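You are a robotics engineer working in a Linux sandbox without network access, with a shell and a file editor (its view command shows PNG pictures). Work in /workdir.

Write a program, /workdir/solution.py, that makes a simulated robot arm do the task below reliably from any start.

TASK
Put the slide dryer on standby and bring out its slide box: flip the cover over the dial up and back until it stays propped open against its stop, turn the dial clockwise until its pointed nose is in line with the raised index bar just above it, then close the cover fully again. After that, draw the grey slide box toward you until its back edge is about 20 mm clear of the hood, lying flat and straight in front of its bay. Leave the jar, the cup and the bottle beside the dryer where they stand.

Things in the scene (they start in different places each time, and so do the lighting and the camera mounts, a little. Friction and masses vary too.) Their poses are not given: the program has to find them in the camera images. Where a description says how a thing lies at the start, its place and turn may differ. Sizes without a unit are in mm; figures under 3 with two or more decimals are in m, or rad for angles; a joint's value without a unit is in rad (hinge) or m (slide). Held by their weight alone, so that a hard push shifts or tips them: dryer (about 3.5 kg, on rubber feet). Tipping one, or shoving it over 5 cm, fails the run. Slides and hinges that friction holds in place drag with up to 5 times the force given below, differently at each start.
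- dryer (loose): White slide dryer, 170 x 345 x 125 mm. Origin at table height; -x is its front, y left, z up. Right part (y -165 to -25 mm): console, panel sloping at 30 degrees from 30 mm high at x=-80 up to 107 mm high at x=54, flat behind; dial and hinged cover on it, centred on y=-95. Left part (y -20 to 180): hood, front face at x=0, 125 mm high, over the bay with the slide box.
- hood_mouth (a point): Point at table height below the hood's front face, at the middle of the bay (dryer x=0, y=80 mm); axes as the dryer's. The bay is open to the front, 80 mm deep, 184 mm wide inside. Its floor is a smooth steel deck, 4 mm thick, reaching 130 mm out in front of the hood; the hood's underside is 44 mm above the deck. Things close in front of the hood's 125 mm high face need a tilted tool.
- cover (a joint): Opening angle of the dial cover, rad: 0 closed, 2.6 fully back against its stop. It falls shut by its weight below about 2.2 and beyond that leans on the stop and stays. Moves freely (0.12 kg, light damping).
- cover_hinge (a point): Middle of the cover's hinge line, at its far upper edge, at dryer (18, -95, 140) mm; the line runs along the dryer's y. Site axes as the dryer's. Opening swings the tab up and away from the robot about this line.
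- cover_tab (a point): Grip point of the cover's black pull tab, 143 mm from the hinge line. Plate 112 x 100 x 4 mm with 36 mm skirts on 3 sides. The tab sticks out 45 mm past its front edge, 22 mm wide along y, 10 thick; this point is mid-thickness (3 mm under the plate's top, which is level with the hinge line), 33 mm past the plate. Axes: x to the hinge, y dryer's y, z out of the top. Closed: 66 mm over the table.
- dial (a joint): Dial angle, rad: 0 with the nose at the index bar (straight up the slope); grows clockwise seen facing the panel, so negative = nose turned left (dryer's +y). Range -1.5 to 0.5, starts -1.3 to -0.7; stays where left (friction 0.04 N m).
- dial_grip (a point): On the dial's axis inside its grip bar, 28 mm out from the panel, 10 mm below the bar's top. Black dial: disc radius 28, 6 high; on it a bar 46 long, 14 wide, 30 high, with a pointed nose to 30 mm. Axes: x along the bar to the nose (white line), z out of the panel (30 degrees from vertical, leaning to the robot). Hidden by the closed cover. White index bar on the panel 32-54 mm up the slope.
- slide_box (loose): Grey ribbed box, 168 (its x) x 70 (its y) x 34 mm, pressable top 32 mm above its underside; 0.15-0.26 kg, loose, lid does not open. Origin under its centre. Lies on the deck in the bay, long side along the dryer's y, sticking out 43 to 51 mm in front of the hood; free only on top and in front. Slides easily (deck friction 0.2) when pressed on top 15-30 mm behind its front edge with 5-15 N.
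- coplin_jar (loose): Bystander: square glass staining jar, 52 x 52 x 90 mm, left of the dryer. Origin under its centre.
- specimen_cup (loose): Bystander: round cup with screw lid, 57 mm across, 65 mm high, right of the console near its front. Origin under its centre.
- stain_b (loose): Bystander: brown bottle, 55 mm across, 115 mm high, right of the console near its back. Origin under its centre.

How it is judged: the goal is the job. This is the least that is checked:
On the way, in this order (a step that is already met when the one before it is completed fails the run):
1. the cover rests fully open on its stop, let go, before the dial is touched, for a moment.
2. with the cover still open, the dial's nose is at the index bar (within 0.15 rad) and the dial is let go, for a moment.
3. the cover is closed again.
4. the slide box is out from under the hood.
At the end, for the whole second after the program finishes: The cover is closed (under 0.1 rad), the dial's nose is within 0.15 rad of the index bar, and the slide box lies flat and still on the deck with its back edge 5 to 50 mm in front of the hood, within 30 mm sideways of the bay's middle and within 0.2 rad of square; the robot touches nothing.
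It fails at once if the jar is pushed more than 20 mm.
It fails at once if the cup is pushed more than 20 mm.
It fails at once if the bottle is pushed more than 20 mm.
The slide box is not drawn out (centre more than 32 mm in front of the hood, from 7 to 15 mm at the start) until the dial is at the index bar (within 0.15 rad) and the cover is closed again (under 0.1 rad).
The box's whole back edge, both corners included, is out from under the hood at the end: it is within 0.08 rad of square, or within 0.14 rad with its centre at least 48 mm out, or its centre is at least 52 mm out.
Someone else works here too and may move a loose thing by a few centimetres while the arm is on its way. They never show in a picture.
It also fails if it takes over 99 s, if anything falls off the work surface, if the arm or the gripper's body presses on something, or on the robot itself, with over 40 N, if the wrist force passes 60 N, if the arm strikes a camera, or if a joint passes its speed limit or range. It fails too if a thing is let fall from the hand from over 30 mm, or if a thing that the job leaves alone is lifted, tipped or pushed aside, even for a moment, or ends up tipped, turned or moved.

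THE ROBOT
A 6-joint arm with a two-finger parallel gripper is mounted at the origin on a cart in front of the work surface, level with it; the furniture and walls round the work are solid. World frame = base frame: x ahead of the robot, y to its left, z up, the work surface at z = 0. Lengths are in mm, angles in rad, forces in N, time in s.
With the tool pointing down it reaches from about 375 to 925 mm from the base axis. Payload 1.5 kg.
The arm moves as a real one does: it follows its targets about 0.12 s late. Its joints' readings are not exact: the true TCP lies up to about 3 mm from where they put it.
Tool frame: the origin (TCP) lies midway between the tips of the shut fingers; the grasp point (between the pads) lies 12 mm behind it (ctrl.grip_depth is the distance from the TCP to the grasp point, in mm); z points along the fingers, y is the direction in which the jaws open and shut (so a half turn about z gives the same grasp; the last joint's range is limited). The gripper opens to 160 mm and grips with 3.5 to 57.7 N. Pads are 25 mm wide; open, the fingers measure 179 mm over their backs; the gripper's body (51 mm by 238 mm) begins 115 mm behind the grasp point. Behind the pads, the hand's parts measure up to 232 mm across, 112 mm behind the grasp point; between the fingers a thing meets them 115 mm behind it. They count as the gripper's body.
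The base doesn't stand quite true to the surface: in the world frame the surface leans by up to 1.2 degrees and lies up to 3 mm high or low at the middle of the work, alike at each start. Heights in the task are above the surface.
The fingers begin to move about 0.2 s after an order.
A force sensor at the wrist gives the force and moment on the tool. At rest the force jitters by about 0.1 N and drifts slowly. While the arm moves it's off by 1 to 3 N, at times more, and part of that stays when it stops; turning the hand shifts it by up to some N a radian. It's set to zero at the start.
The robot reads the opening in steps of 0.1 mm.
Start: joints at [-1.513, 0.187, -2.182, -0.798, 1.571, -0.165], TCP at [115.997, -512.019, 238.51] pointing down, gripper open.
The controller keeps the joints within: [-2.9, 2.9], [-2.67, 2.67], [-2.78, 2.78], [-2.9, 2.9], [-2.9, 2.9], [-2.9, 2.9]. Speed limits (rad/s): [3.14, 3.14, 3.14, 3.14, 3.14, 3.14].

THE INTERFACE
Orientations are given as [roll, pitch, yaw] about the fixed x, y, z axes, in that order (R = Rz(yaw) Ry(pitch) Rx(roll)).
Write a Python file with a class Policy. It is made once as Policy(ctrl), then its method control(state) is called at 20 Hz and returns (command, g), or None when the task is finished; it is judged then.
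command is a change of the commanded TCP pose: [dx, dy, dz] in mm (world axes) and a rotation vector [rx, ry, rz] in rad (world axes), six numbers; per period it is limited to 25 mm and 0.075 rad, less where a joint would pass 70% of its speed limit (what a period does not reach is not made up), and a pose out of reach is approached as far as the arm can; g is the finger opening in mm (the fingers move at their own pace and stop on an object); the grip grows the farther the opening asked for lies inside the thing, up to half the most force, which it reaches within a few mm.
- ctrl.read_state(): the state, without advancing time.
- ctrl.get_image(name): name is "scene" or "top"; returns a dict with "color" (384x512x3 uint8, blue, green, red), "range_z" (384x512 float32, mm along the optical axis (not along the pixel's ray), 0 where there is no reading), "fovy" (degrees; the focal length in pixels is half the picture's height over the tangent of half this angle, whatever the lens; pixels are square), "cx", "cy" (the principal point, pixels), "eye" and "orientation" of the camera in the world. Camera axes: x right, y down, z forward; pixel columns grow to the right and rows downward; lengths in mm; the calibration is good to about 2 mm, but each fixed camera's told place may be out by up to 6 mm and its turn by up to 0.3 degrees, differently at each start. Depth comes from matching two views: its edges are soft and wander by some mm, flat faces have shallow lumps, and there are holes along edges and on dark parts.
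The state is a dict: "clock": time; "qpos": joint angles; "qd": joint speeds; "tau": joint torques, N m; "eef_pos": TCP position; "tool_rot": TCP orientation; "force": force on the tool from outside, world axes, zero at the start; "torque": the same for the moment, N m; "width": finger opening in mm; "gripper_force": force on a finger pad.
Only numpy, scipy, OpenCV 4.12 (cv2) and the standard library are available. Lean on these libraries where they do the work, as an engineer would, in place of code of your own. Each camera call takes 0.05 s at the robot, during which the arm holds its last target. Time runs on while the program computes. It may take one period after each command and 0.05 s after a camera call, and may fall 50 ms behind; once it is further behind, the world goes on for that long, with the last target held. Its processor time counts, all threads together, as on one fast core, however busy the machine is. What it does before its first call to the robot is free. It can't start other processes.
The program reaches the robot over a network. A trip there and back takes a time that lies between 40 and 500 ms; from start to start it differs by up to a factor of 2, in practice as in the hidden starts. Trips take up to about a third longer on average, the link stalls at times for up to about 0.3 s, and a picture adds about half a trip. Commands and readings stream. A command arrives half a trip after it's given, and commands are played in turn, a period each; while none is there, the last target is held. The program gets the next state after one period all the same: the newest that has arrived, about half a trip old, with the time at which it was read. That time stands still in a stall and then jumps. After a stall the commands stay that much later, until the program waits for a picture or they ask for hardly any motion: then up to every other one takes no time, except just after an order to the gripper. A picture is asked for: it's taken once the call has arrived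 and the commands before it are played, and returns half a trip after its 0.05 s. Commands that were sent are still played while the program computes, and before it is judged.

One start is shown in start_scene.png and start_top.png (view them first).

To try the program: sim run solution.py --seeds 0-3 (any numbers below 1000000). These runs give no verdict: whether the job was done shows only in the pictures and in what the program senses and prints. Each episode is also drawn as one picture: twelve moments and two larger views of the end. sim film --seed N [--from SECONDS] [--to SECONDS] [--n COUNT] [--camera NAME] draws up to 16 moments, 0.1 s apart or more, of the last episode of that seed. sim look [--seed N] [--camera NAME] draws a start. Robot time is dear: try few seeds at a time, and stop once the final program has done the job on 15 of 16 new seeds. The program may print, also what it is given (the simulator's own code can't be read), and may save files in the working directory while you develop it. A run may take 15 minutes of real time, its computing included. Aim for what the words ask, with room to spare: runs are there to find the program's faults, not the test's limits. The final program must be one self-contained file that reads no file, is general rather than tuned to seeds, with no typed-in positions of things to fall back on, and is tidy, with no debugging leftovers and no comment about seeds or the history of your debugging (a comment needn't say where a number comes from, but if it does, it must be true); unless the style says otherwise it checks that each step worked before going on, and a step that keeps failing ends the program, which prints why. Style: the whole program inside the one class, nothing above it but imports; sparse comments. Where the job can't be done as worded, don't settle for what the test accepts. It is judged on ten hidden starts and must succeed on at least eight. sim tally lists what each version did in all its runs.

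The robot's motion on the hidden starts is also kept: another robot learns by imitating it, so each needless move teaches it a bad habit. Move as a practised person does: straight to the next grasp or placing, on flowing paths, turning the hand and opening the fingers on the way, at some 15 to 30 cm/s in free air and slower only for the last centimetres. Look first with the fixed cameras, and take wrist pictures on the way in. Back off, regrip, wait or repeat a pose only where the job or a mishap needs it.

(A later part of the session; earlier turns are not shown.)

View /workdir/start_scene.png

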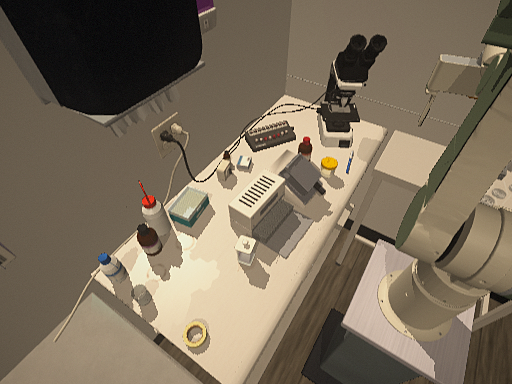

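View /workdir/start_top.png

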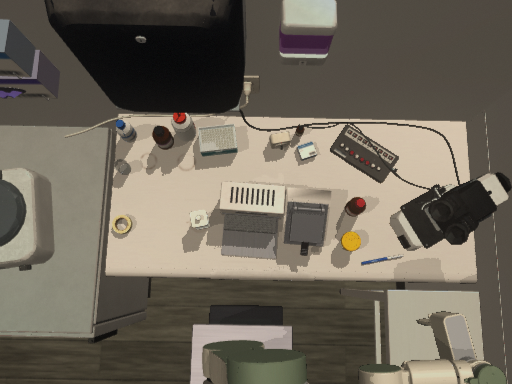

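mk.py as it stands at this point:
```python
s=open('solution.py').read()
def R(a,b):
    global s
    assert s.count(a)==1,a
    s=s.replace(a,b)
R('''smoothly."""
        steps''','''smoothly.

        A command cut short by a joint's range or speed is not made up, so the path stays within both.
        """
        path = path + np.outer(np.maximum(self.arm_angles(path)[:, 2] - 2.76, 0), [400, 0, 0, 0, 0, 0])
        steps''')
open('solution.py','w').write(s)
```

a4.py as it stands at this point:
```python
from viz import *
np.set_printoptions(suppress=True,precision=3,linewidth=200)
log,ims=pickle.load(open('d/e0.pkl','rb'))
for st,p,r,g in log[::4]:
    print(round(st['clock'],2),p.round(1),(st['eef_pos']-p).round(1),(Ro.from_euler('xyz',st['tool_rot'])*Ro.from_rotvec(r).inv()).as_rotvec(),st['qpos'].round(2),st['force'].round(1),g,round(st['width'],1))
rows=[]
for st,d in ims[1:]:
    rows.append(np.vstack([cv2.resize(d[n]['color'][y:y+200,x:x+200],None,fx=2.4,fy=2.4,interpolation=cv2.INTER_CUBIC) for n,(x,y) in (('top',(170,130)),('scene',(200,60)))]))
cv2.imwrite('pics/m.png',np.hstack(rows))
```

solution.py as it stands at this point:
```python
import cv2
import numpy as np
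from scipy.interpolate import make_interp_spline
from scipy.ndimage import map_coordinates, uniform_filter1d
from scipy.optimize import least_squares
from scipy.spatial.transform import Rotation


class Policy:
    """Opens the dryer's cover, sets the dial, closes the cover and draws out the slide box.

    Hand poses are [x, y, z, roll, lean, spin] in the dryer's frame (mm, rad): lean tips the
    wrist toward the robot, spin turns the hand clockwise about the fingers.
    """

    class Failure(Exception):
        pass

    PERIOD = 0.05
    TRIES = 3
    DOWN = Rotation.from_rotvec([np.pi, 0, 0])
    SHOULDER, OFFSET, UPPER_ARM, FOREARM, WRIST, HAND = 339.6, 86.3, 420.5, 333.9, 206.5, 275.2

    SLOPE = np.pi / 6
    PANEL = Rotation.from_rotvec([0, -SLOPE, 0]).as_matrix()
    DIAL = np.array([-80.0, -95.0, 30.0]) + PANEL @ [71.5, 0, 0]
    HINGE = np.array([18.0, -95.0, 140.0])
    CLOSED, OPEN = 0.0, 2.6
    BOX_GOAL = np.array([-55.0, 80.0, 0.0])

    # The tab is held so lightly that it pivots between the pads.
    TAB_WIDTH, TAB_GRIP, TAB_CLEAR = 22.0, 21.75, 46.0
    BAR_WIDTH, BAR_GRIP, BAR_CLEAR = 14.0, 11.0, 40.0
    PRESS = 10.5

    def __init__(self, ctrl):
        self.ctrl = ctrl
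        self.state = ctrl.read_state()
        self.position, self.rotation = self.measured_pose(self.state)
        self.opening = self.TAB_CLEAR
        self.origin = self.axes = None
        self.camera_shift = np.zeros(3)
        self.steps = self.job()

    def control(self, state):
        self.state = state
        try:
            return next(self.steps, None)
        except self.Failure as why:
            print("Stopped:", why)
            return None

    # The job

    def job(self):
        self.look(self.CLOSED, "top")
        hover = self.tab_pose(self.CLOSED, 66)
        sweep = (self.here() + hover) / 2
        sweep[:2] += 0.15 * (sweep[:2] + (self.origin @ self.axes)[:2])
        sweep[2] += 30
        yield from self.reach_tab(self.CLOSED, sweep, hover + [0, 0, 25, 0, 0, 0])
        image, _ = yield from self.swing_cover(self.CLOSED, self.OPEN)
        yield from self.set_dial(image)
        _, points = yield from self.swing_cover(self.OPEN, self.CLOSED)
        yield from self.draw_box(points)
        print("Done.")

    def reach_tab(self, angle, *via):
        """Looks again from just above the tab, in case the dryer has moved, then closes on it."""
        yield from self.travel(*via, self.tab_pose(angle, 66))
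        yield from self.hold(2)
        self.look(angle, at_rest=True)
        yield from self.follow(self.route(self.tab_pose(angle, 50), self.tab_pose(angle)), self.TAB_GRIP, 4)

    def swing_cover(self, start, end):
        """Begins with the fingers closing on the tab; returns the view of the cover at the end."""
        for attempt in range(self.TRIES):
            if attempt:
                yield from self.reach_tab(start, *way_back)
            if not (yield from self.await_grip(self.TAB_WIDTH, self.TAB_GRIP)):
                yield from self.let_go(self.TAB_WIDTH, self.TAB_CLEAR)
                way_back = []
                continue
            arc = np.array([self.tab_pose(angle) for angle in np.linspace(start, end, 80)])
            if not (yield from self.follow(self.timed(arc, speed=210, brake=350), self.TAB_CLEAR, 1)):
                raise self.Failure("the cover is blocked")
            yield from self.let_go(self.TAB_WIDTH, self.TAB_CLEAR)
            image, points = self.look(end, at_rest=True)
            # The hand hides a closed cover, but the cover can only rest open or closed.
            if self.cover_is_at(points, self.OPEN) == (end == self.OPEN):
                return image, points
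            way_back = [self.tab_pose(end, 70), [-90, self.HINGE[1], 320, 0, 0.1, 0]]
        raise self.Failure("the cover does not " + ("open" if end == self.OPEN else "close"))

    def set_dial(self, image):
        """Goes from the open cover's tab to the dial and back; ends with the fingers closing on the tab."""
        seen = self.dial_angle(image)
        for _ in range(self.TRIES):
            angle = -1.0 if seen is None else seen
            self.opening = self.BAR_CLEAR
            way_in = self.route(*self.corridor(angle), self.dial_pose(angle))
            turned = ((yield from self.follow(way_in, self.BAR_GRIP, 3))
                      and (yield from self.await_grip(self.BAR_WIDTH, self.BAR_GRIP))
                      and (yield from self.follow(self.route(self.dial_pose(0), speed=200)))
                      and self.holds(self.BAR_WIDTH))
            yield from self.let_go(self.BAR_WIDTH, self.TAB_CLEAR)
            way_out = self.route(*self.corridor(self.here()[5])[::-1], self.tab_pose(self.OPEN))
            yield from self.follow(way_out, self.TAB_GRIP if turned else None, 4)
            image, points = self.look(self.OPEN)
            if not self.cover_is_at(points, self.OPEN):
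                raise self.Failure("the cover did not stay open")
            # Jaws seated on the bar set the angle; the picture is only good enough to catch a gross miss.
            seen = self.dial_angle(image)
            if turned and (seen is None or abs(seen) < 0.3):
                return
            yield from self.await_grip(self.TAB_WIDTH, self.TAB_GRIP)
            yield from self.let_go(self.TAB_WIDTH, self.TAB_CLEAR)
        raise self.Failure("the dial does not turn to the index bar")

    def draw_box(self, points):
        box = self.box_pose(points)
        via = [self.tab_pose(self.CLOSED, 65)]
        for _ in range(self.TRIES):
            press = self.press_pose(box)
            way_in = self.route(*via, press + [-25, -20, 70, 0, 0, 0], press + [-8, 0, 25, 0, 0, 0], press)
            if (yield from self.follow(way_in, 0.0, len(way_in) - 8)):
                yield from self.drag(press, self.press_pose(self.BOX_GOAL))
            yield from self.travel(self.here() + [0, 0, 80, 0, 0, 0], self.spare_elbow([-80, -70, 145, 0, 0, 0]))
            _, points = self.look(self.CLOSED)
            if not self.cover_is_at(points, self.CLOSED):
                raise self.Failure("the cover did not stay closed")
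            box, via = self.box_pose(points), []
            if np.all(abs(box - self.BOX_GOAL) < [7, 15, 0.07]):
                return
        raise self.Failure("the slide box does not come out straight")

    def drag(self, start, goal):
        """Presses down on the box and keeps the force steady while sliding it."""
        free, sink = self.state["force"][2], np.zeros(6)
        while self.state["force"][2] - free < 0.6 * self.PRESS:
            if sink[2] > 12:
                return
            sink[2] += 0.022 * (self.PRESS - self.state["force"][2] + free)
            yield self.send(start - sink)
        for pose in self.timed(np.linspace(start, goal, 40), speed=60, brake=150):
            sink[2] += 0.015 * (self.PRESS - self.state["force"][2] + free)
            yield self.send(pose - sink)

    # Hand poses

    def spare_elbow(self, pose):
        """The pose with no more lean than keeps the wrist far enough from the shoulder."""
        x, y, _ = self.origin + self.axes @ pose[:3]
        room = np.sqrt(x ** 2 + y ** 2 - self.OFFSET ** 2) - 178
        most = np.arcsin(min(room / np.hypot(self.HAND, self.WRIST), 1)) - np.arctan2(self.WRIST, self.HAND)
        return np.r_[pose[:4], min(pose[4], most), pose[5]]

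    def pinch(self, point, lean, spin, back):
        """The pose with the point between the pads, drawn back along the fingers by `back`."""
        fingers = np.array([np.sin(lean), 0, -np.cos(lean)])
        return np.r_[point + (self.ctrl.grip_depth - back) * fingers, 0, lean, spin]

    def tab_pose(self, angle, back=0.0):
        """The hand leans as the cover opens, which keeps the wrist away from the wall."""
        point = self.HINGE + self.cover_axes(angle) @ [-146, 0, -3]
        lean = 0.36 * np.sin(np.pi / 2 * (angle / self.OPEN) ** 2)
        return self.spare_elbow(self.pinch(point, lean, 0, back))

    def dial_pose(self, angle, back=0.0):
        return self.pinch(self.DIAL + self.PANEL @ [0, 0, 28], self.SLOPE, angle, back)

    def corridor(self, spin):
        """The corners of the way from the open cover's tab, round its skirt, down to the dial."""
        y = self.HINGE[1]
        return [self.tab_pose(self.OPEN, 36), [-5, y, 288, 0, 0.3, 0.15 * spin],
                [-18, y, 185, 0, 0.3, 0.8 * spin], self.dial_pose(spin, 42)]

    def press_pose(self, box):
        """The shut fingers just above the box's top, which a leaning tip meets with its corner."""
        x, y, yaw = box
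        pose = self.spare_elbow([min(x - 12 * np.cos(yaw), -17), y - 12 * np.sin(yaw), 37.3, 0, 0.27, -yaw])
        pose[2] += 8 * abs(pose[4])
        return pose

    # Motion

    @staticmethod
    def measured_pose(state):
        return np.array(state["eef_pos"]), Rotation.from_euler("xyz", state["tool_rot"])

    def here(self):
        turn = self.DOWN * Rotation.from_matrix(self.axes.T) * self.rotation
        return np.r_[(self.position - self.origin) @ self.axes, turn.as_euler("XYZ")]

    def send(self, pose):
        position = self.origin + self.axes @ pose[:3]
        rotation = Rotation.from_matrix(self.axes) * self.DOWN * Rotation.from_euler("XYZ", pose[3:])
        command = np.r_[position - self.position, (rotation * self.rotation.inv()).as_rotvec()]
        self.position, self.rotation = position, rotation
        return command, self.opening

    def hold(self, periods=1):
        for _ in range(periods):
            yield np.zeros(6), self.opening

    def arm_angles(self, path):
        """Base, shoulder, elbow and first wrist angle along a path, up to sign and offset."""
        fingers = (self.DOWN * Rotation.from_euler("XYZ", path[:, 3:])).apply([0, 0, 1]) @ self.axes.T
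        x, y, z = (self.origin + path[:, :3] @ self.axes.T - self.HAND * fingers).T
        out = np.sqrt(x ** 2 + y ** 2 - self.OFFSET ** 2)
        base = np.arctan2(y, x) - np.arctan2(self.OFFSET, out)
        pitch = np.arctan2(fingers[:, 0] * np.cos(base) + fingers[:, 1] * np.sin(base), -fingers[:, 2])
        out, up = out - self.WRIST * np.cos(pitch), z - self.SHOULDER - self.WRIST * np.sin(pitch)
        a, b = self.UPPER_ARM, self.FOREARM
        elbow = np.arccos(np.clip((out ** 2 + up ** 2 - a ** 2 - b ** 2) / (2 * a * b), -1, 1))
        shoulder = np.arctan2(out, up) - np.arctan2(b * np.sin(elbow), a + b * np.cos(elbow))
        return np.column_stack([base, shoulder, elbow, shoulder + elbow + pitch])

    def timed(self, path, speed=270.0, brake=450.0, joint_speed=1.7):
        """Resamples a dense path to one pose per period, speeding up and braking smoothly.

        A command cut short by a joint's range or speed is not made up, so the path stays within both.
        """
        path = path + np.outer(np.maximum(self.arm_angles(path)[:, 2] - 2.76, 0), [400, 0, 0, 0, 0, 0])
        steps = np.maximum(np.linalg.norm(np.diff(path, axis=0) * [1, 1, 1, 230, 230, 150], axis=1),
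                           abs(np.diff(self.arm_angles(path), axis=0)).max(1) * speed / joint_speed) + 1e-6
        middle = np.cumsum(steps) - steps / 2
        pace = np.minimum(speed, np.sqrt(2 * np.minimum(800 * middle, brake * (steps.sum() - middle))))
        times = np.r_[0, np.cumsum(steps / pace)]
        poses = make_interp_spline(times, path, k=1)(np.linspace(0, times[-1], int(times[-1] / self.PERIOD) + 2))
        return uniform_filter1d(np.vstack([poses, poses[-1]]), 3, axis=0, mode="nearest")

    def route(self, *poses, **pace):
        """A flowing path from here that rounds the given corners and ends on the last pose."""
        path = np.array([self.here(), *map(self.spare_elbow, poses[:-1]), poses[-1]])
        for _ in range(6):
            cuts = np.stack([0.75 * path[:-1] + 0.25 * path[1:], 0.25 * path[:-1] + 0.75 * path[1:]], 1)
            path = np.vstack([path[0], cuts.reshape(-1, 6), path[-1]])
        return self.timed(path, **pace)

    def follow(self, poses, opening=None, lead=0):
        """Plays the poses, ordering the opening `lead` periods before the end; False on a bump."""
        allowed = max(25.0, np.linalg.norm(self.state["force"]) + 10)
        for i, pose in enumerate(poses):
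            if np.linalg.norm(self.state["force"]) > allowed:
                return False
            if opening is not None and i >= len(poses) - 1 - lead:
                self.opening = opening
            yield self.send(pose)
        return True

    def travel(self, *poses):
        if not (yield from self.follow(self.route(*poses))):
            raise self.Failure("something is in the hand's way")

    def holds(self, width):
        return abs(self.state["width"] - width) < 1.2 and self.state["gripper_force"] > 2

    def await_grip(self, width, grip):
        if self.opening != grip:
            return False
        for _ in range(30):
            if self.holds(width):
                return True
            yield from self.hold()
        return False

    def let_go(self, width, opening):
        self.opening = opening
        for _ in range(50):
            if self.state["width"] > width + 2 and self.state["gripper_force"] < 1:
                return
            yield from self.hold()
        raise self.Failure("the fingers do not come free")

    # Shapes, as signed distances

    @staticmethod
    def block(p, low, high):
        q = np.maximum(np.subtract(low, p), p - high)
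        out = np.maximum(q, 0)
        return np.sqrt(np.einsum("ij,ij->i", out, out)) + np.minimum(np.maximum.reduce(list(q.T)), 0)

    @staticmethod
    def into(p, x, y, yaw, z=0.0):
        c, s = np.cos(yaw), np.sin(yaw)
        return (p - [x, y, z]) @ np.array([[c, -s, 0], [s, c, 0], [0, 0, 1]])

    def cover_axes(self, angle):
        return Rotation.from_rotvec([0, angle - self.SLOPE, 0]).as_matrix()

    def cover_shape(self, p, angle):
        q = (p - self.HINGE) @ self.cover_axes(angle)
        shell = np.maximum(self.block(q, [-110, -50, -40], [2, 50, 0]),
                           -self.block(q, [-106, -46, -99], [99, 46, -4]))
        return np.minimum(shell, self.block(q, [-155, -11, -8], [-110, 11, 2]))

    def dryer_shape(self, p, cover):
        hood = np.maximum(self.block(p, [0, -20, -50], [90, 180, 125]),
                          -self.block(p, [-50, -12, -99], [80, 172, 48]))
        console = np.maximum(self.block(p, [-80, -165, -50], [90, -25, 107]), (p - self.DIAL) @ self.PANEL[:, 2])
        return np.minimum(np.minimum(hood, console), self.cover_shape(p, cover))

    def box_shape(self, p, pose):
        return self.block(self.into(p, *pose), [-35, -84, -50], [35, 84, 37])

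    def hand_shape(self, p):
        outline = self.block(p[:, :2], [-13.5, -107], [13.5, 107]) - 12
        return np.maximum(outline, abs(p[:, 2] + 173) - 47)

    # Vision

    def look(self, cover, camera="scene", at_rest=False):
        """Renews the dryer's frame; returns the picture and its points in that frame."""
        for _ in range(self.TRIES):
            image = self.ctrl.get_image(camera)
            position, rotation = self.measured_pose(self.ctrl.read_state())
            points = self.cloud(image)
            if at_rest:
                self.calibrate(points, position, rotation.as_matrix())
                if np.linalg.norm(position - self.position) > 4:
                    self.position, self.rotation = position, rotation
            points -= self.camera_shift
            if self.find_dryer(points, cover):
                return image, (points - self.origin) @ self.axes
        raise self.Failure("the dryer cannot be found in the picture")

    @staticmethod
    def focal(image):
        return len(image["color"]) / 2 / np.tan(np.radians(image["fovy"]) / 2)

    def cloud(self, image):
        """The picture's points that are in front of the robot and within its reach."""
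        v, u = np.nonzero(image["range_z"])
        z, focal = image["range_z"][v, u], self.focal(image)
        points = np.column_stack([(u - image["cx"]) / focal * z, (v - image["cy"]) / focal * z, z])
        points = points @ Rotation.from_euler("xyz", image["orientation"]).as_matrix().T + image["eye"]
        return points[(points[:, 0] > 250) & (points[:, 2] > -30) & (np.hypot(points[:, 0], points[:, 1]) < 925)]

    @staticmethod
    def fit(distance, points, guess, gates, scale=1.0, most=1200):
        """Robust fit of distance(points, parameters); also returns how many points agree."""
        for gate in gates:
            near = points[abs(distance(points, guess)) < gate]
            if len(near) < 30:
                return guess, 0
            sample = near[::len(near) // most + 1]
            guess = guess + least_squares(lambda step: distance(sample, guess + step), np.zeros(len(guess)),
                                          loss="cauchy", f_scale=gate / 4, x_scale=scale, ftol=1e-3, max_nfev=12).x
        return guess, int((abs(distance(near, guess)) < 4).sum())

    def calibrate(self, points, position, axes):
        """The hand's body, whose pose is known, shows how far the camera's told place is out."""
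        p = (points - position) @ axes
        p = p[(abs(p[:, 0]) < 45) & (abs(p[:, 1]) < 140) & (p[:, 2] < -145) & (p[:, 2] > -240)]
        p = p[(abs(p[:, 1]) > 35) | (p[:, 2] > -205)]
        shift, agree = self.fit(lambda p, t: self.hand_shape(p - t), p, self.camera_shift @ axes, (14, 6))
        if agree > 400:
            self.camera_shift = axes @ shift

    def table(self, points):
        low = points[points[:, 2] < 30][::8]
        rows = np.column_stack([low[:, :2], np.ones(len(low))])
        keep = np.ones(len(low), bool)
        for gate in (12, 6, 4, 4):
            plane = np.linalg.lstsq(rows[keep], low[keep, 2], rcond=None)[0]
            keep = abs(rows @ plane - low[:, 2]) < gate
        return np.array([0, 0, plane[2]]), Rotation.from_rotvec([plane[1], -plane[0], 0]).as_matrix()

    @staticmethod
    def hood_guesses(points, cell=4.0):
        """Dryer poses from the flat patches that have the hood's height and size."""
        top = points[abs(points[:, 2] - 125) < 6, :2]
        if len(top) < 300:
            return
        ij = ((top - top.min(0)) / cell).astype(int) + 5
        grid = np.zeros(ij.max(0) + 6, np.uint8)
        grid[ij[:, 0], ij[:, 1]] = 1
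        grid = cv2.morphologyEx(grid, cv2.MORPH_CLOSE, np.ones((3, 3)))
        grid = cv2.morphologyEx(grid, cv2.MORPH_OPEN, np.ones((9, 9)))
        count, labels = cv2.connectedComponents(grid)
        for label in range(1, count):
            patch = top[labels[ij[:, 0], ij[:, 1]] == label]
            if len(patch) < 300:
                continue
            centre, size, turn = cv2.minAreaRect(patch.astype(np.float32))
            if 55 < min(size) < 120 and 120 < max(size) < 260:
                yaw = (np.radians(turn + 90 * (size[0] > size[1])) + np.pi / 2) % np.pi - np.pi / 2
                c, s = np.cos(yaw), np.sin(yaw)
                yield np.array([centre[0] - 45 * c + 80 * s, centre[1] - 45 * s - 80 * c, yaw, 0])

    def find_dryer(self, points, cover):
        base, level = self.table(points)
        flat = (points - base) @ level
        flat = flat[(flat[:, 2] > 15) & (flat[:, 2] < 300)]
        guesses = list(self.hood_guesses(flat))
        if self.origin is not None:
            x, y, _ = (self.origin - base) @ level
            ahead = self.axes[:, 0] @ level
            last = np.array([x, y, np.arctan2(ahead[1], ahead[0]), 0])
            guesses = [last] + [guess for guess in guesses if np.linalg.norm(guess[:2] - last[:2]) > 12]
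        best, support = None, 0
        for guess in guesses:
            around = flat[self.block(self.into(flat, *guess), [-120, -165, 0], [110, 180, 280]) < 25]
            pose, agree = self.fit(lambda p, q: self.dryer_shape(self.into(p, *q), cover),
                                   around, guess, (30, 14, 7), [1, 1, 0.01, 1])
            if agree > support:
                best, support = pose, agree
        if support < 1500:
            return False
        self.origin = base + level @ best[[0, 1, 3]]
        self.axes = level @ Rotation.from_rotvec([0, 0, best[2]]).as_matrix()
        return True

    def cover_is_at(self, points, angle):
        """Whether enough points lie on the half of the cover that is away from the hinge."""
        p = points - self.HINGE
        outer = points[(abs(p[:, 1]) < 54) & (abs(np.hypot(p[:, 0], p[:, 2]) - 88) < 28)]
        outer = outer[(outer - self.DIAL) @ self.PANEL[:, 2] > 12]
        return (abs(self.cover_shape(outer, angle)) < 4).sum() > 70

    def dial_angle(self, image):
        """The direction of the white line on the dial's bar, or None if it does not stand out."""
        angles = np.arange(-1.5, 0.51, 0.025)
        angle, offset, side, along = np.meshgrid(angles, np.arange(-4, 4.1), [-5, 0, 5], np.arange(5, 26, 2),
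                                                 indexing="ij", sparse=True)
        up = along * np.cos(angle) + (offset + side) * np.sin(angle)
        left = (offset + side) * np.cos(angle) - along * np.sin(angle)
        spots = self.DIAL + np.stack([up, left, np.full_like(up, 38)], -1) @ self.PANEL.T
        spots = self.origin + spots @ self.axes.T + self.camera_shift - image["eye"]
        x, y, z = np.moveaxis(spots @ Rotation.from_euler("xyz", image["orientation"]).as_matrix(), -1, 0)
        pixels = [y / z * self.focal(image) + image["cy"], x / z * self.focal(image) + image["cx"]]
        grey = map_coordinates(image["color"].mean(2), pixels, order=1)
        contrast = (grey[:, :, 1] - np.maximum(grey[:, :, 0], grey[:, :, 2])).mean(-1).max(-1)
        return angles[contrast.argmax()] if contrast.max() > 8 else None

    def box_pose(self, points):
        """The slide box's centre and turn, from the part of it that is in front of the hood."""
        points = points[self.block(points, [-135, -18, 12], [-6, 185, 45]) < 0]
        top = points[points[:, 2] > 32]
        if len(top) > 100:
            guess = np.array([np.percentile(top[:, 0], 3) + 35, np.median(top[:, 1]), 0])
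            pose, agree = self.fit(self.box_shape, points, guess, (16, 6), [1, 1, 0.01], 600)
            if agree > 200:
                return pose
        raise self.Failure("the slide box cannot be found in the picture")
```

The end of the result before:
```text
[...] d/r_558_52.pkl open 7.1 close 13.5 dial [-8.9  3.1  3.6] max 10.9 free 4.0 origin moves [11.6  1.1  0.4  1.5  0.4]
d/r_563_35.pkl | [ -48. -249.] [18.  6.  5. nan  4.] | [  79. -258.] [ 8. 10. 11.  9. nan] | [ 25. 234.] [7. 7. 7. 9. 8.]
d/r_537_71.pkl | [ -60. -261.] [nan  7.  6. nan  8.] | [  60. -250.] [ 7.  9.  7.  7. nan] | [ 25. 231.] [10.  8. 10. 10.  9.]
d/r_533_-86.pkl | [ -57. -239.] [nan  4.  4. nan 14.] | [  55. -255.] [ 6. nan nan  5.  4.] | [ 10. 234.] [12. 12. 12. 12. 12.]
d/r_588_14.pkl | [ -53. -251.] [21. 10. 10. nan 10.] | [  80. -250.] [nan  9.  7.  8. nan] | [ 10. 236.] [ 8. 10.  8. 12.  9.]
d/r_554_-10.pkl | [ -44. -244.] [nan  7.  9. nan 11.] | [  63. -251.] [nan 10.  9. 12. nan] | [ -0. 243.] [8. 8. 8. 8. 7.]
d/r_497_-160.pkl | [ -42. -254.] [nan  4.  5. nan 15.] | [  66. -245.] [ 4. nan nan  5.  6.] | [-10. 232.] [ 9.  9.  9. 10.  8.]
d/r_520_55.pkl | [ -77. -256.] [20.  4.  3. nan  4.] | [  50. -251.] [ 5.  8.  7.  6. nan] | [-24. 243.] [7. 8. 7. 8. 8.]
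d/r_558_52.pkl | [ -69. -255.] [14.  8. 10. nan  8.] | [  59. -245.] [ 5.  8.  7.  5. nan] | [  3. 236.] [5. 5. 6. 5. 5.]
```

```bash
cd /workdir; cat > b4.py <<'E'
import numpy as np,pickle,glob,os,cv2
from scipy.spatial.transform import Rotation as Ro
src=open('solution.py').read().replace("return angles[contrast.argmax()] if contrast.max() > 8 else None","return round(angles[contrast.argmax()],2),round(contrast.max(),1)")
exec(src); s=Policy.__new__(Policy); acc=[]; pts=[]
for f in sorted(glob.glob('d/r_*'),key=os.path.getmtime)[-19:]:
    log,ims=pickle.load(open(f,'rb'))
    if len(ims)!=6: continue
    o=[]
    for k in(2,3):
        s.origin,s.axes,s.camera_shift=ims[k][3:]; o.append(tuple(map(float,s.dial_angle(ims[k][1]))))
    st=[l[0] for l in log if abs(l[0]['width']-14)<.5 and l[0]['gripper_force']>20][-1]
    print(f,o,'spin at release %.3f'%(s.DOWN*Ro.from_matrix(s.axes.T)*Ro.from_euler('xyz',st['tool_rot'])).as_euler('XYZ')[2])
    im=ims[3][1]; fo=s.focal(im); row=[]
    for n in(4,38):
        u,y=np.meshgrid(np.arange(65,-40,-.2),np.arange(45,-45,-.2),indexing='ij')
        p=s.DIAL+np.stack([u,y,u*0+n],-1)@s.PANEL.T
        c=(s.origin+p@s.axes.T+s.camera_shift-im['eye'])@Ro.from_euler('xyz',im['orientation']).as_matrix()
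        row.append(cv2.remap(im['color'],(c[...,0]/c[...,2]*fo+im['cx']).astype('f4'),(c[...,1]/c[...,2]*fo+im['cy']).astype('f4'),cv2.INTER_LINEAR))
    acc.append(np.hstack(row))
    p=((s.cloud(im)-s.camera_shift-s.origin)@s.axes-s.DIAL)@s.PANEL; pts.append(p[(np.hypot(p[:,0],p[:,1])<38)&(p[:,2]>18)&(p[:,2]<34)])
r=np.clip(np.mean(acc,0)*2,0,255).astype('u1'); r[::4,225]=r[::4,675]=(0,255,0)
q=np.zeros((r.shape[0],450,3),'u1'); q[::4,225]=(0,255,0); P=np.vstack(pts)
for a,b,_ in P: cv2.circle(q,(int((45-b)*5),int((65-a)*5)),1,(255,255,255))
m=(abs(P[:,0])<18)&(P[:,1]>2); print('left face slope',np.polyfit(P[m,0],P[m,1],1))
cv2.imwrite('pics/m.png',np.hstack([r,q]))
E
python b4.py
```

View /workdir/pics/m.png

```text
d/r_522_68.pkl [(-1.05, 44.8), (0.07, 18.4)] spin at release 0.031
d/r_558_30.pkl [(-1.1, 111.7), (0.05, 93.2)] spin at release 0.009
d/r_588_36.pkl [(-1.03, 100.1), (-0.03, 52.0)] spin at release -0.001
d/r_522_67.pkl [(-1.08, 46.4), (0.07, 22.3)] spin at release -0.004
d/r_561_7.pkl [(-0.95, 51.9), (0.05, 43.1)] spin at release 0.001
d/r_548_89.pkl [(-1.18, 38.9), (-0.0, 108.2)] spin at release -0.005
d/r_596_-28.pkl [(-1.2, 78.7), (0.1, 61.1)] spin at release 0.002
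d/r_543_-27.pkl [(-0.68, 73.8), (0.1, 57.0)] spin at release 0.004
d/r_512_-42.pkl [(-0.7, 42.0), (0.07, 17.1)] spin at release -0.001
d/r_501_-49.pkl [(-1.08, 56.4), (0.07, 27.3)] spin at release 0.003
d/r_563_35.pkl [(-0.7, 40.0), (0.02, 22.2)] spin at release 0.002
d/r_537_71.pkl [(-1.0, 93.7), (0.05, 42.7)] spin at release -0.002
d/r_533_-86.pkl [(-1.23, 131.9), (0.05, 52.6)] spin at release -0.006
d/r_588_14.pkl [(-0.78, 35.7), (0.12, 39.3)] spin at release 0.003
d/r_554_-10.pkl [(-0.95, 61.6), (0.07, 25.0)] spin at release -0.002
d/r_497_-160.pkl [(-1.28, 89.0), (0.07, 30.4)] spin at release 0.002
d/r_520_55.pkl [(-1.18, 99.5), (0.05, 60.9)] spin at release -0.003
d/r_558_52.pkl [(-0.8, 75.1), (0.05, 15.3)] spin at release -0.000
left face slope [0.00829547 6.26881213]
```

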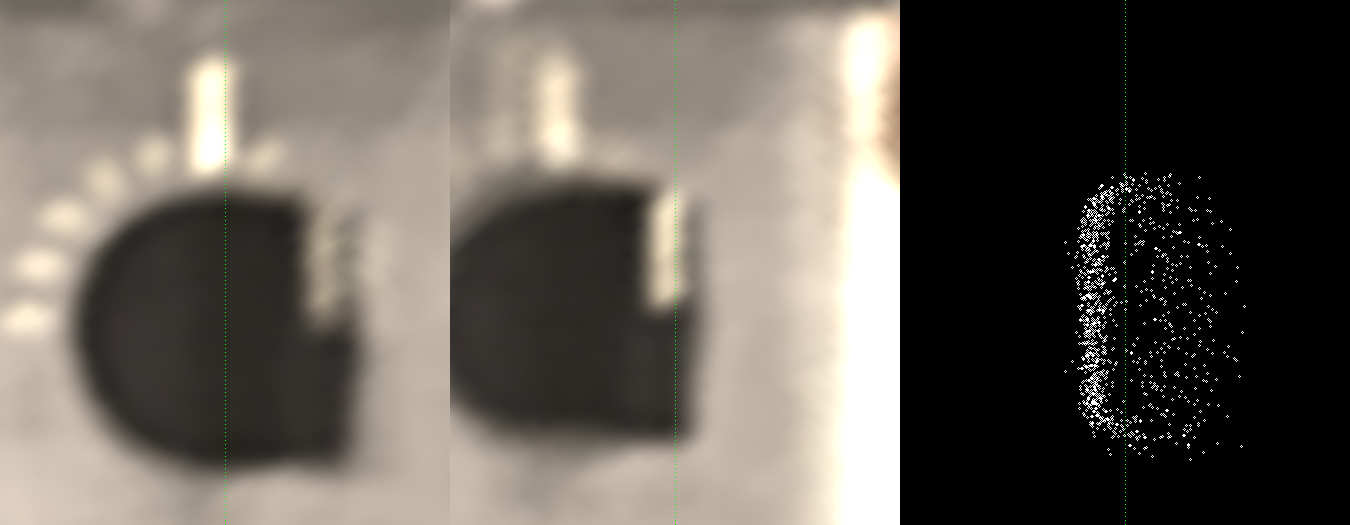

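```bash
cd /workdir; cat > mk.py <<'E'
s=open('solution.py').read()
def R(a,b):
    global s
    assert s.count(a)==1,a
    s=s.replace(a,b)
R('''        seen = self.dial_angle(image)
        for _ in range(self.TRIES):
            angle = -1.0 if seen is None else seen
''','''        angle = self.dial_angle(image)
        for _ in range(self.TRIES):
            if angle is None:
                raise self.Failure("the dial's line cannot be seen")
''')
R('''            seen = self.dial_angle(image)
            if turned and (seen is None or abs(seen) < 0.3):''','''            angle = self.dial_angle(image)
            if turned and (angle is None or abs(angle) < 0.3):''')
R('''        for attempt in range(self.TRIES):
            if attempt:
''','''        way_back = []
        for attempt in range(self.TRIES):
            if attempt:
''')
R('''        yield from self.draw_box(points)
        print("Done.")
''','''        x, y, yaw = yield from self.draw_box(points)
        print(f"Done: the box is {-x - 35:.0f} mm clear of the hood, {y - self.BOX_GOAL[1]:+.0f} mm sideways, "
              f"{yaw:+.2f} rad from square.")
''')
R('''0.07]):
                return
''','''0.07]):
                return box
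''')
R('''        """Resamples a dense path to one pose per period, speeding up and braking smoothly.

        A command cut short by a joint's range or speed is not made up, so the path stays within both.
        """
''','''        """One pose per period, smoothly paced and within the elbow's range and the joints' speeds."""
''')
R('''        """The picture's points that are in front of the robot and within its reach."""
''','')
R('''        """The slide box's centre and turn, from the part of it that is in front of the hood."""
''','')
R('''        """Whether enough points lie on the half of the cover that is away from the hinge."""
''','')
R('''        """Presses down on the box and keeps the force steady while sliding it."""
''','')
open('solution.py','w').write(s)
E
python mk.py; sed -n 1,215p solution.py; sim run solution.py --seeds 200-207
```

```text
import cv2
import numpy as np
from scipy.interpolate import make_interp_spline
from scipy.ndimage import map_coordinates, uniform_filter1d
from scipy.optimize import least_squares
from scipy.spatial.transform import Rotation


class Policy:
    """Opens the dryer's cover, sets the dial, closes the cover and draws out the slide box.

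    Hand poses are [x, y, z, roll, lean, spin] in the dryer's frame (mm, rad): lean tips the
    wrist toward the robot, spin turns the hand clockwise about the fingers.
    """

    class Failure(Exception):
        pass

    PERIOD = 0.05
    TRIES = 3
    DOWN = Rotation.from_rotvec([np.pi, 0, 0])
    SHOULDER, OFFSET, UPPER_ARM, FOREARM, WRIST, HAND = 339.6, 86.3, 420.5, 333.9, 206.5, 275.2

    SLOPE = np.pi / 6
    PANEL = Rotation.from_rotvec([0, -SLOPE, 0]).as_matrix()
    DIAL = np.array([-80.0, -95.0, 30.0]) + PANEL @ [71.5, 0, 0]
    HINGE = np.array([18.0, -95.0, 140.0])
    CLOSED, OPEN = 0.0, 2.6
    BOX_GOAL = np.array([-55.0, 80.0, 0.0])

    # The tab is held so lightly that it pivots between the pads.
    TAB_WIDTH, TAB_GRIP, TAB_CLEAR = 22.0, 21.75, 46.0
    BAR_WIDTH, BAR_GRIP, BAR_CLEAR = 14.0, 11.0, 40.0
    PRESS = 10.5

    def __init__(self, ctrl):
        self.ctrl = ctrl
        self.state = ctrl.read_state()
        self.position, self.rotation = self.measured_pose(self.state)
        self.opening = self.TAB_CLEAR
        self.origin = self.axes = None
        self.camera_shift = np.zeros(3)
        self.steps = self.job()

    def control(self, state):
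        self.state = state
        try:
            return next(self.steps, None)
        except self.Failure as why:
            print("Stopped:", why)
            return None

    # The job

    def job(self):
        self.look(self.CLOSED, "top")
        hover = self.tab_pose(self.CLOSED, 66)
        sweep = (self.here() + hover) / 2
        sweep[:2] += 0.15 * (sweep[:2] + (self.origin @ self.axes)[:2])
        sweep[2] += 30
        yield from self.reach_tab(self.CLOSED, sweep, hover + [0, 0, 25, 0, 0, 0])
        image, _ = yield from self.swing_cover(self.CLOSED, self.OPEN)
        yield from self.set_dial(image)
        _, points = yield from self.swing_cover(self.OPEN, self.CLOSED)
        x, y, yaw = yield from self.draw_box(points)
        print(f"Done: the box is {-x - 35:.0f} mm clear of the hood, {y - self.BOX_GOAL[1]:+.0f} mm sideways, "
              f"{yaw:+.2f} rad from square.")

    def reach_tab(self, angle, *via):
        """Looks again from just above the tab, in case the dryer has moved, then closes on it."""
        yield from self.travel(*via, self.tab_pose(angle, 66))
        yield from self.hold(2)
        self.look(angle, at_rest=True)
        yield from self.follow(self.route(self.tab_pose(angle, 50), self.tab_pose(angle)), self.TAB_GRIP, 4)

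    def swing_cover(self, start, end):
        """Begins with the fingers closing on the tab; returns the view of the cover at the end."""
        way_back = []
        for attempt in range(self.TRIES):
            if attempt:
                yield from self.reach_tab(start, *way_back)
            if not (yield from self.await_grip(self.TAB_WIDTH, self.TAB_GRIP)):
                yield from self.let_go(self.TAB_WIDTH, self.TAB_CLEAR)
                way_back = []
                continue
            arc = np.array([self.tab_pose(angle) for angle in np.linspace(start, end, 80)])
            if not (yield from self.follow(self.timed(arc, speed=210, brake=350), self.TAB_CLEAR, 1)):
                raise self.Failure("the cover is blocked")
            yield from self.let_go(self.TAB_WIDTH, self.TAB_CLEAR)
            image, points = self.look(end, at_rest=True)
            # The hand hides a closed cover, but the cover can only rest open or closed.
            if self.cover_is_at(points, self.OPEN) == (end == self.OPEN):
                return image, points
            way_back = [self.tab_pose(end, 70), [-90, self.HINGE[1], 320, 0, 0.1, 0]]
        raise self.Failure("the cover does not " + ("open" if end == self.OPEN else "close"))

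    def set_dial(self, image):
        """Goes from the open cover's tab to the dial and back; ends with the fingers closing on the tab."""
        angle = self.dial_angle(image)
        for _ in range(self.TRIES):
            if angle is None:
                raise self.Failure("the dial's line cannot be seen")
            self.opening = self.BAR_CLEAR
            way_in = self.route(*self.corridor(angle), self.dial_pose(angle))
            turned = ((yield from self.follow(way_in, self.BAR_GRIP, 3))
                      and (yield from self.await_grip(self.BAR_WIDTH, self.BAR_GRIP))
                      and (yield from self.follow(self.route(self.dial_pose(0), speed=200)))
                      and self.holds(self.BAR_WIDTH))
            yield from self.let_go(self.BAR_WIDTH, self.TAB_CLEAR)
            way_out = self.route(*self.corridor(self.here()[5])[::-1], self.tab_pose(self.OPEN))
            yield from self.follow(way_out, self.TAB_GRIP if turned else None, 4)
            image, points = self.look(self.OPEN)
            if not self.cover_is_at(points, self.OPEN):
                raise self.Failure("the cover did not stay open")
            # Jaws seated on the bar set the angle; the picture is only good enough to catch a gross miss.
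            angle = self.dial_angle(image)
            if turned and (angle is None or abs(angle) < 0.3):
                return
            yield from self.await_grip(self.TAB_WIDTH, self.TAB_GRIP)
            yield from self.let_go(self.TAB_WIDTH, self.TAB_CLEAR)
        raise self.Failure("the dial does not turn to the index bar")

    def draw_box(self, points):
        box = self.box_pose(points)
        via = [self.tab_pose(self.CLOSED, 65)]
        for _ in range(self.TRIES):
            press = self.press_pose(box)
            way_in = self.route(*via, press + [-25, -20, 70, 0, 0, 0], press + [-8, 0, 25, 0, 0, 0], press)
            if (yield from self.follow(way_in, 0.0, len(way_in) - 8)):
                yield from self.drag(press, self.press_pose(self.BOX_GOAL))
            yield from self.travel(self.here() + [0, 0, 80, 0, 0, 0], self.spare_elbow([-80, -70, 145, 0, 0, 0]))
            _, points = self.look(self.CLOSED)
            if not self.cover_is_at(points, self.CLOSED):
                raise self.Failure("the cover did not stay closed")
            box, via = self.box_pose(points), []
            if np.all(abs(box - self.BOX_GOAL) < [7, 15, 0.07]):
                return box
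        raise self.Failure("the slide box does not come out straight")

    def drag(self, start, goal):
        free, sink = self.state["force"][2], np.zeros(6)
        while self.state["force"][2] - free < 0.6 * self.PRESS:
            if sink[2] > 12:
                return
            sink[2] += 0.022 * (self.PRESS - self.state["force"][2] + free)
            yield self.send(start - sink)
        for pose in self.timed(np.linspace(start, goal, 40), speed=60, brake=150):
            sink[2] += 0.015 * (self.PRESS - self.state["force"][2] + free)
            yield self.send(pose - sink)

    # Hand poses

    def spare_elbow(self, pose):
        """The pose with no more lean than keeps the wrist far enough from the shoulder."""
        x, y, _ = self.origin + self.axes @ pose[:3]
        room = np.sqrt(x ** 2 + y ** 2 - self.OFFSET ** 2) - 178
        most = np.arcsin(min(room / np.hypot(self.HAND, self.WRIST), 1)) - np.arctan2(self.WRIST, self.HAND)
        return np.r_[pose[:4], min(pose[4], most), pose[5]]

    def pinch(self, point, lean, spin, back):
        """The pose with the point between the pads, drawn back along the fingers by `back`."""
        fingers = np.array([np.sin(lean), 0, -np.cos(lean)])
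        return np.r_[point + (self.ctrl.grip_depth - back) * fingers, 0, lean, spin]

    def tab_pose(self, angle, back=0.0):
        """The hand leans as the cover opens, which keeps the wrist away from the wall."""
        point = self.HINGE + self.cover_axes(angle) @ [-146, 0, -3]
        lean = 0.36 * np.sin(np.pi / 2 * (angle / self.OPEN) ** 2)
        return self.spare_elbow(self.pinch(point, lean, 0, back))

    def dial_pose(self, angle, back=0.0):
        return self.pinch(self.DIAL + self.PANEL @ [0, 0, 28], self.SLOPE, angle, back)

    def corridor(self, spin):
        """The corners of the way from the open cover's tab, round its skirt, down to the dial."""
        y = self.HINGE[1]
        return [self.tab_pose(self.OPEN, 36), [-5, y, 288, 0, 0.3, 0.15 * spin],
                [-18, y, 185, 0, 0.3, 0.8 * spin], self.dial_pose(spin, 42)]

    def press_pose(self, box):
        """The shut fingers just above the box's top, which a leaning tip meets with its corner."""
        x, y, yaw = box
        pose = self.spare_elbow([min(x - 12 * np.cos(yaw), -17), y - 12 * np.sin(yaw), 37.3, 0, 0.27, -yaw])
        pose[2] += 8 * abs(pose[4])
        return pose

    # Motion

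    @staticmethod
    def measured_pose(state):
        return np.array(state["eef_pos"]), Rotation.from_euler("xyz", state["tool_rot"])

    def here(self):
        turn = self.DOWN * Rotation.from_matrix(self.axes.T) * self.rotation
        return np.r_[(self.position - self.origin) @ self.axes, turn.as_euler("XYZ")]

    def send(self, pose):
        position = self.origin + self.axes @ pose[:3]
        rotation = Rotation.from_matrix(self.axes) * self.DOWN * Rotation.from_euler("XYZ", pose[3:])
        command = np.r_[position - self.position, (rotation * self.rotation.inv()).as_rotvec()]
        self.position, self.rotation = position, rotation
        return command, self.opening

    def hold(self, periods=1):
        for _ in range(periods):
            yield np.zeros(6), self.opening

    def arm_angles(self, path):
        """Base, shoulder, elbow and first wrist angle along a path, up to sign and offset."""
        fingers = (self.DOWN * Rotation.from_euler("XYZ", path[:, 3:])).apply([0, 0, 1]) @ self.axes.T
        x, y, z = (self.origin + path[:, :3] @ self.axes.T - self.HAND * fingers).T
        out = np.sqrt(x ** 2 + y ** 2 - self.OFFSET ** 2)
        base = np.arctan2(y, x) - np.arctan2(self.OFFSET, out)
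        pitch = np.arctan2(fingers[:, 0] * np.cos(base) + fingers[:, 1] * np.sin(base), -fingers[:, 2])
        out, up = out - self.WRIST * np.cos(pitch), z - self.SHOULDER - self.WRIST * np.sin(pitch)
seed 200: ran (23.64 s, 0.05 s of it while the program computed)
  peaks (forces smoothed over 0.04 s; joint_speed as a share of its limit): {'wrist_N': 14.74, 'joint_speed': 0.54}
  printed:
    Done: the box is 19 mm clear of the hood, -2 mm sideways, -0.02 rad from square.
seed 201: ran (23.42 s, 0.25 s of it while the program computed)
  peaks (forces smoothed over 0.04 s; joint_speed as a share of its limit): {'wrist_N': 14.88, 'joint_speed': 0.53}
  printed:
    Done: the box is 20 mm clear of the hood, -0 mm sideways, +0.01 rad from square.
seed 202: ran (23.19 s, 0.22 s of it while the program computed)
  peaks (forces smoothed over 0.04 s; joint_speed as a share of its limit): {'wrist_N': 14.93, 'joint_speed': 0.54}
  printed:
    Done: the box is 19 mm clear of the hood, +0 mm sideways, -0.02 rad from square.
seed 203: ran (24.07 s, 0.26 s of it while the program computed)
  peaks (forces smoothed over 0.04 s; joint_speed as a share of its limit): {'wrist_N': 14.77, 'joint_speed': 0.54}
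  printed:
    Done: the box is 20 mm clear of the hood, -0 mm sideways, +0.00 rad from square.
seed 204: ran (23.73 s, 0.05 s of it while the program computed)
  peaks (forces smoothed over 0.04 s; joint_speed as a share of its limit): {'wrist_N': 12.65, 'joint_speed': 0.54}
  printed:
    Done: the box is 19 mm clear of the hood, -0 mm sideways, -0.02 rad from square.
seed 205: ran (23.67 s, 0.35 s of it while the program computed)
  peaks (forces smoothed over 0.04 s; joint_speed as a share of its limit): {'wrist_N': 14.07, 'joint_speed': 0.54}
  printed:
    Done: the box is 20 mm clear of the hood, -0 mm sideways, +0.01 rad from square.
seed 206: ran (23.35 s, 0.05 s of it while the program computed)
  peaks (forces smoothed over 0.04 s; joint_speed as a share of its limit): {'wrist_N': 14.42, 'joint_speed': 0.54}
  printed:
    Done: the box is 19 mm clear of the hood, -0 mm sideways, +0.01 rad from square.
seed 207: ran (23.33 s, 0.27 s of it while the program computed)
  peaks (forces smoothed over 0.04 s; joint_speed as a share of its limit): {'wrist_N': 15.0, 'joint_speed': 0.53}
  printed:
    Done: the box is 19 mm clear of the hood, -1 mm sideways, -0.02 rad from square.
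seed 200 drawn, picture: /workdir/pics/film_40_200.png
seed 201 drawn, picture: /workdir/pics/film_40_201.png
seed 202 drawn, picture: /workdir/pics/film_40_202.png
seed 203 drawn, picture: /workdir/pics/film_40_203.png
seed 204 drawn, picture: /workdir/pics/film_40_204.png
seed 205 drawn, picture: /workdir/pics/film_40_205.png
seed 206 drawn, picture: /workdir/pics/film_40_206.png
seed 207 drawn, picture: /workdir/pics/film_40_207.png
8 run
```

```bash
cd /workdir; sim run solution.py --seeds 208-215 | grep -v "drawn\|printed"; sim film --seed 203 --from 6.3 --to 17.5 --n 16; sim tally | tail -20; ls -t pics | head -3
```

View /workdir/pics/film_40_203.png

```text
seed 208: ran (23.43 s, 0.06 s of it while the program computed)
  peaks (forces smoothed over 0.04 s; joint_speed as a share of its limit): {'wrist_N': 12.51, 'joint_speed': 0.54}
    Done: the box is 21 mm clear of the hood, +1 mm sideways, -0.02 rad from square.
seed 209: ran (24.53 s)
  peaks (forces smoothed over 0.04 s; joint_speed as a share of its limit): {'wrist_N': 9.24, 'joint_speed': 0.54}
    Done: the box is 19 mm clear of the hood, -1 mm sideways, +0.01 rad from square.
seed 210: ran (22.64 s, 0.1 s of it while the program computed)
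  peaks (forces smoothed over 0.04 s; joint_speed as a share of its limit): {'wrist_N': 11.09, 'joint_speed': 0.54}
    Done: the box is 19 mm clear of the hood, +0 mm sideways, +0.00 rad from square.
seed 211: ran (23.97 s, 0.05 s of it while the program computed)
  peaks (forces smoothed over 0.04 s; joint_speed as a share of its limit): {'wrist_N': 14.61, 'joint_speed': 0.54}
    Done: the box is 21 mm clear of the hood, +0 mm sideways, -0.01 rad from square.
seed 212: ran (23.66 s, 0.38 s of it while the program computed)
  peaks (forces smoothed over 0.04 s; joint_speed as a share of its limit): {'wrist_N': 12.39, 'joint_speed': 0.53}
    Done: the box is 18 mm clear of the hood, +1 mm sideways, -0.01 rad from square.
seed 213: ran (22.97 s, 0.05 s of it while the program computed)
  peaks (forces smoothed over 0.04 s; joint_speed as a share of its limit): {'wrist_N': 14.38, 'joint_speed': 0.54}
    Done: the box is 19 mm clear of the hood, -1 mm sideways, -0.01 rad from square.
seed 214: ran (23.28 s, 0.11 s of it while the program computed)
  peaks (forces smoothed over 0.04 s; joint_speed as a share of its limit): {'wrist_N': 12.19, 'joint_speed': 0.54}
    Done: the box is 21 mm clear of the hood, -1 mm sideways, -0.00 rad from square.
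seed 215: ran (22.82 s, 0.36 s of it while the program computed)
  peaks (forces smoothed over 0.04 s; joint_speed as a share of its limit): {'wrist_N': 13.39, 'joint_speed': 0.54}
    Done: the box is 18 mm clear of the hood, +2 mm sideways, +0.01 rad from square.
8 run
picture: /workdir/pics/part_0_203.png
version 1, cap.py: 6 runs, on seeds 0-5; peak wrist force 0 N, highest fall 0 mm, largest shift of a thing to be left alone 0 mm
version 2, e1.py: 3 runs, on seeds 0-2; peak wrist force 3 N, highest fall 0 mm, largest shift of a thing to be left alone 0 mm
version 3, dev.py: 2 runs, on seeds 0-1; peak wrist force 14 N, highest fall 1 mm, largest shift of a thing to be left alone 0 mm
version 4, dev.py: 3 runs, on seeds 2-4; peak wrist force 24 N, highest fall 0 mm, largest shift of a thing to be left alone 0 mm
version 5, dev.py: 4 runs, on seeds 4-7; peak wrist force 16 N, highest fall 0 mm, largest shift of a thing to be left alone 0 mm
version 6, dev.py: 4 runs, on seeds 8-11; peak wrist force 15 N, highest fall 0 mm, largest shift of a thing to be left alone 0 mm
version 7, dev.py: 1 runs, on seeds 12; peak wrist force 16 N, highest fall 0 mm, largest shift of a thing to be left alone 0 mm
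version 8, dev.py: 9 runs, on seeds 9,100-107; peak wrist force 15 N, highest fall 0 mm, largest shift of a thing to be left alone 0 mm
version 9, solution.py as it stands: 16 runs, on seeds 200-215; peak wrist force 15 N, highest fall 0 mm, largest shift of a thing to be left alone 0 mm
part_0_203.png
film_48_215.png
film_48_214.png
```

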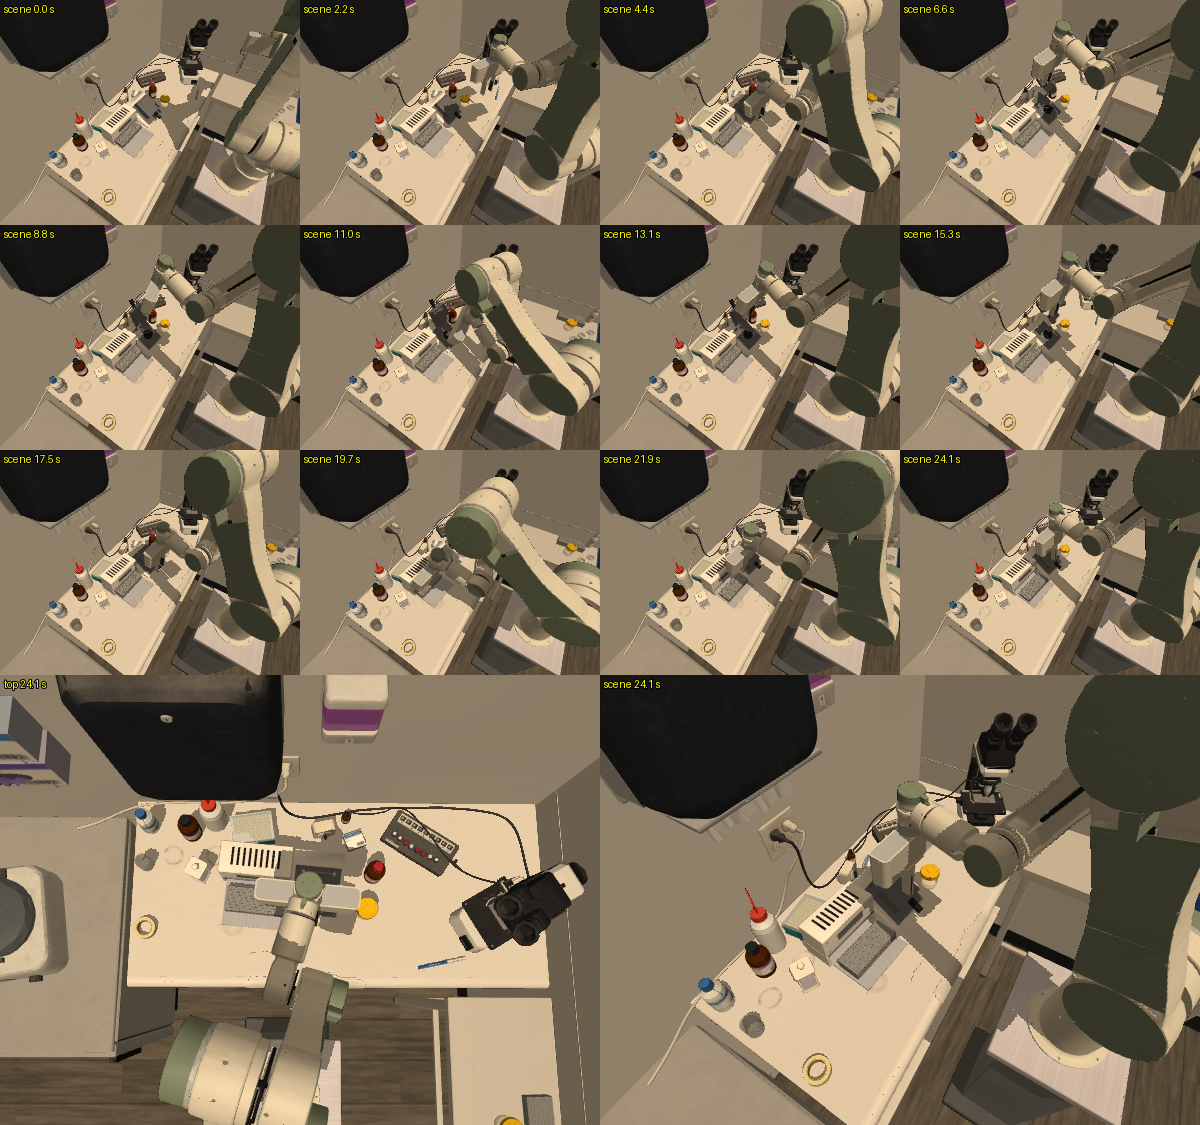

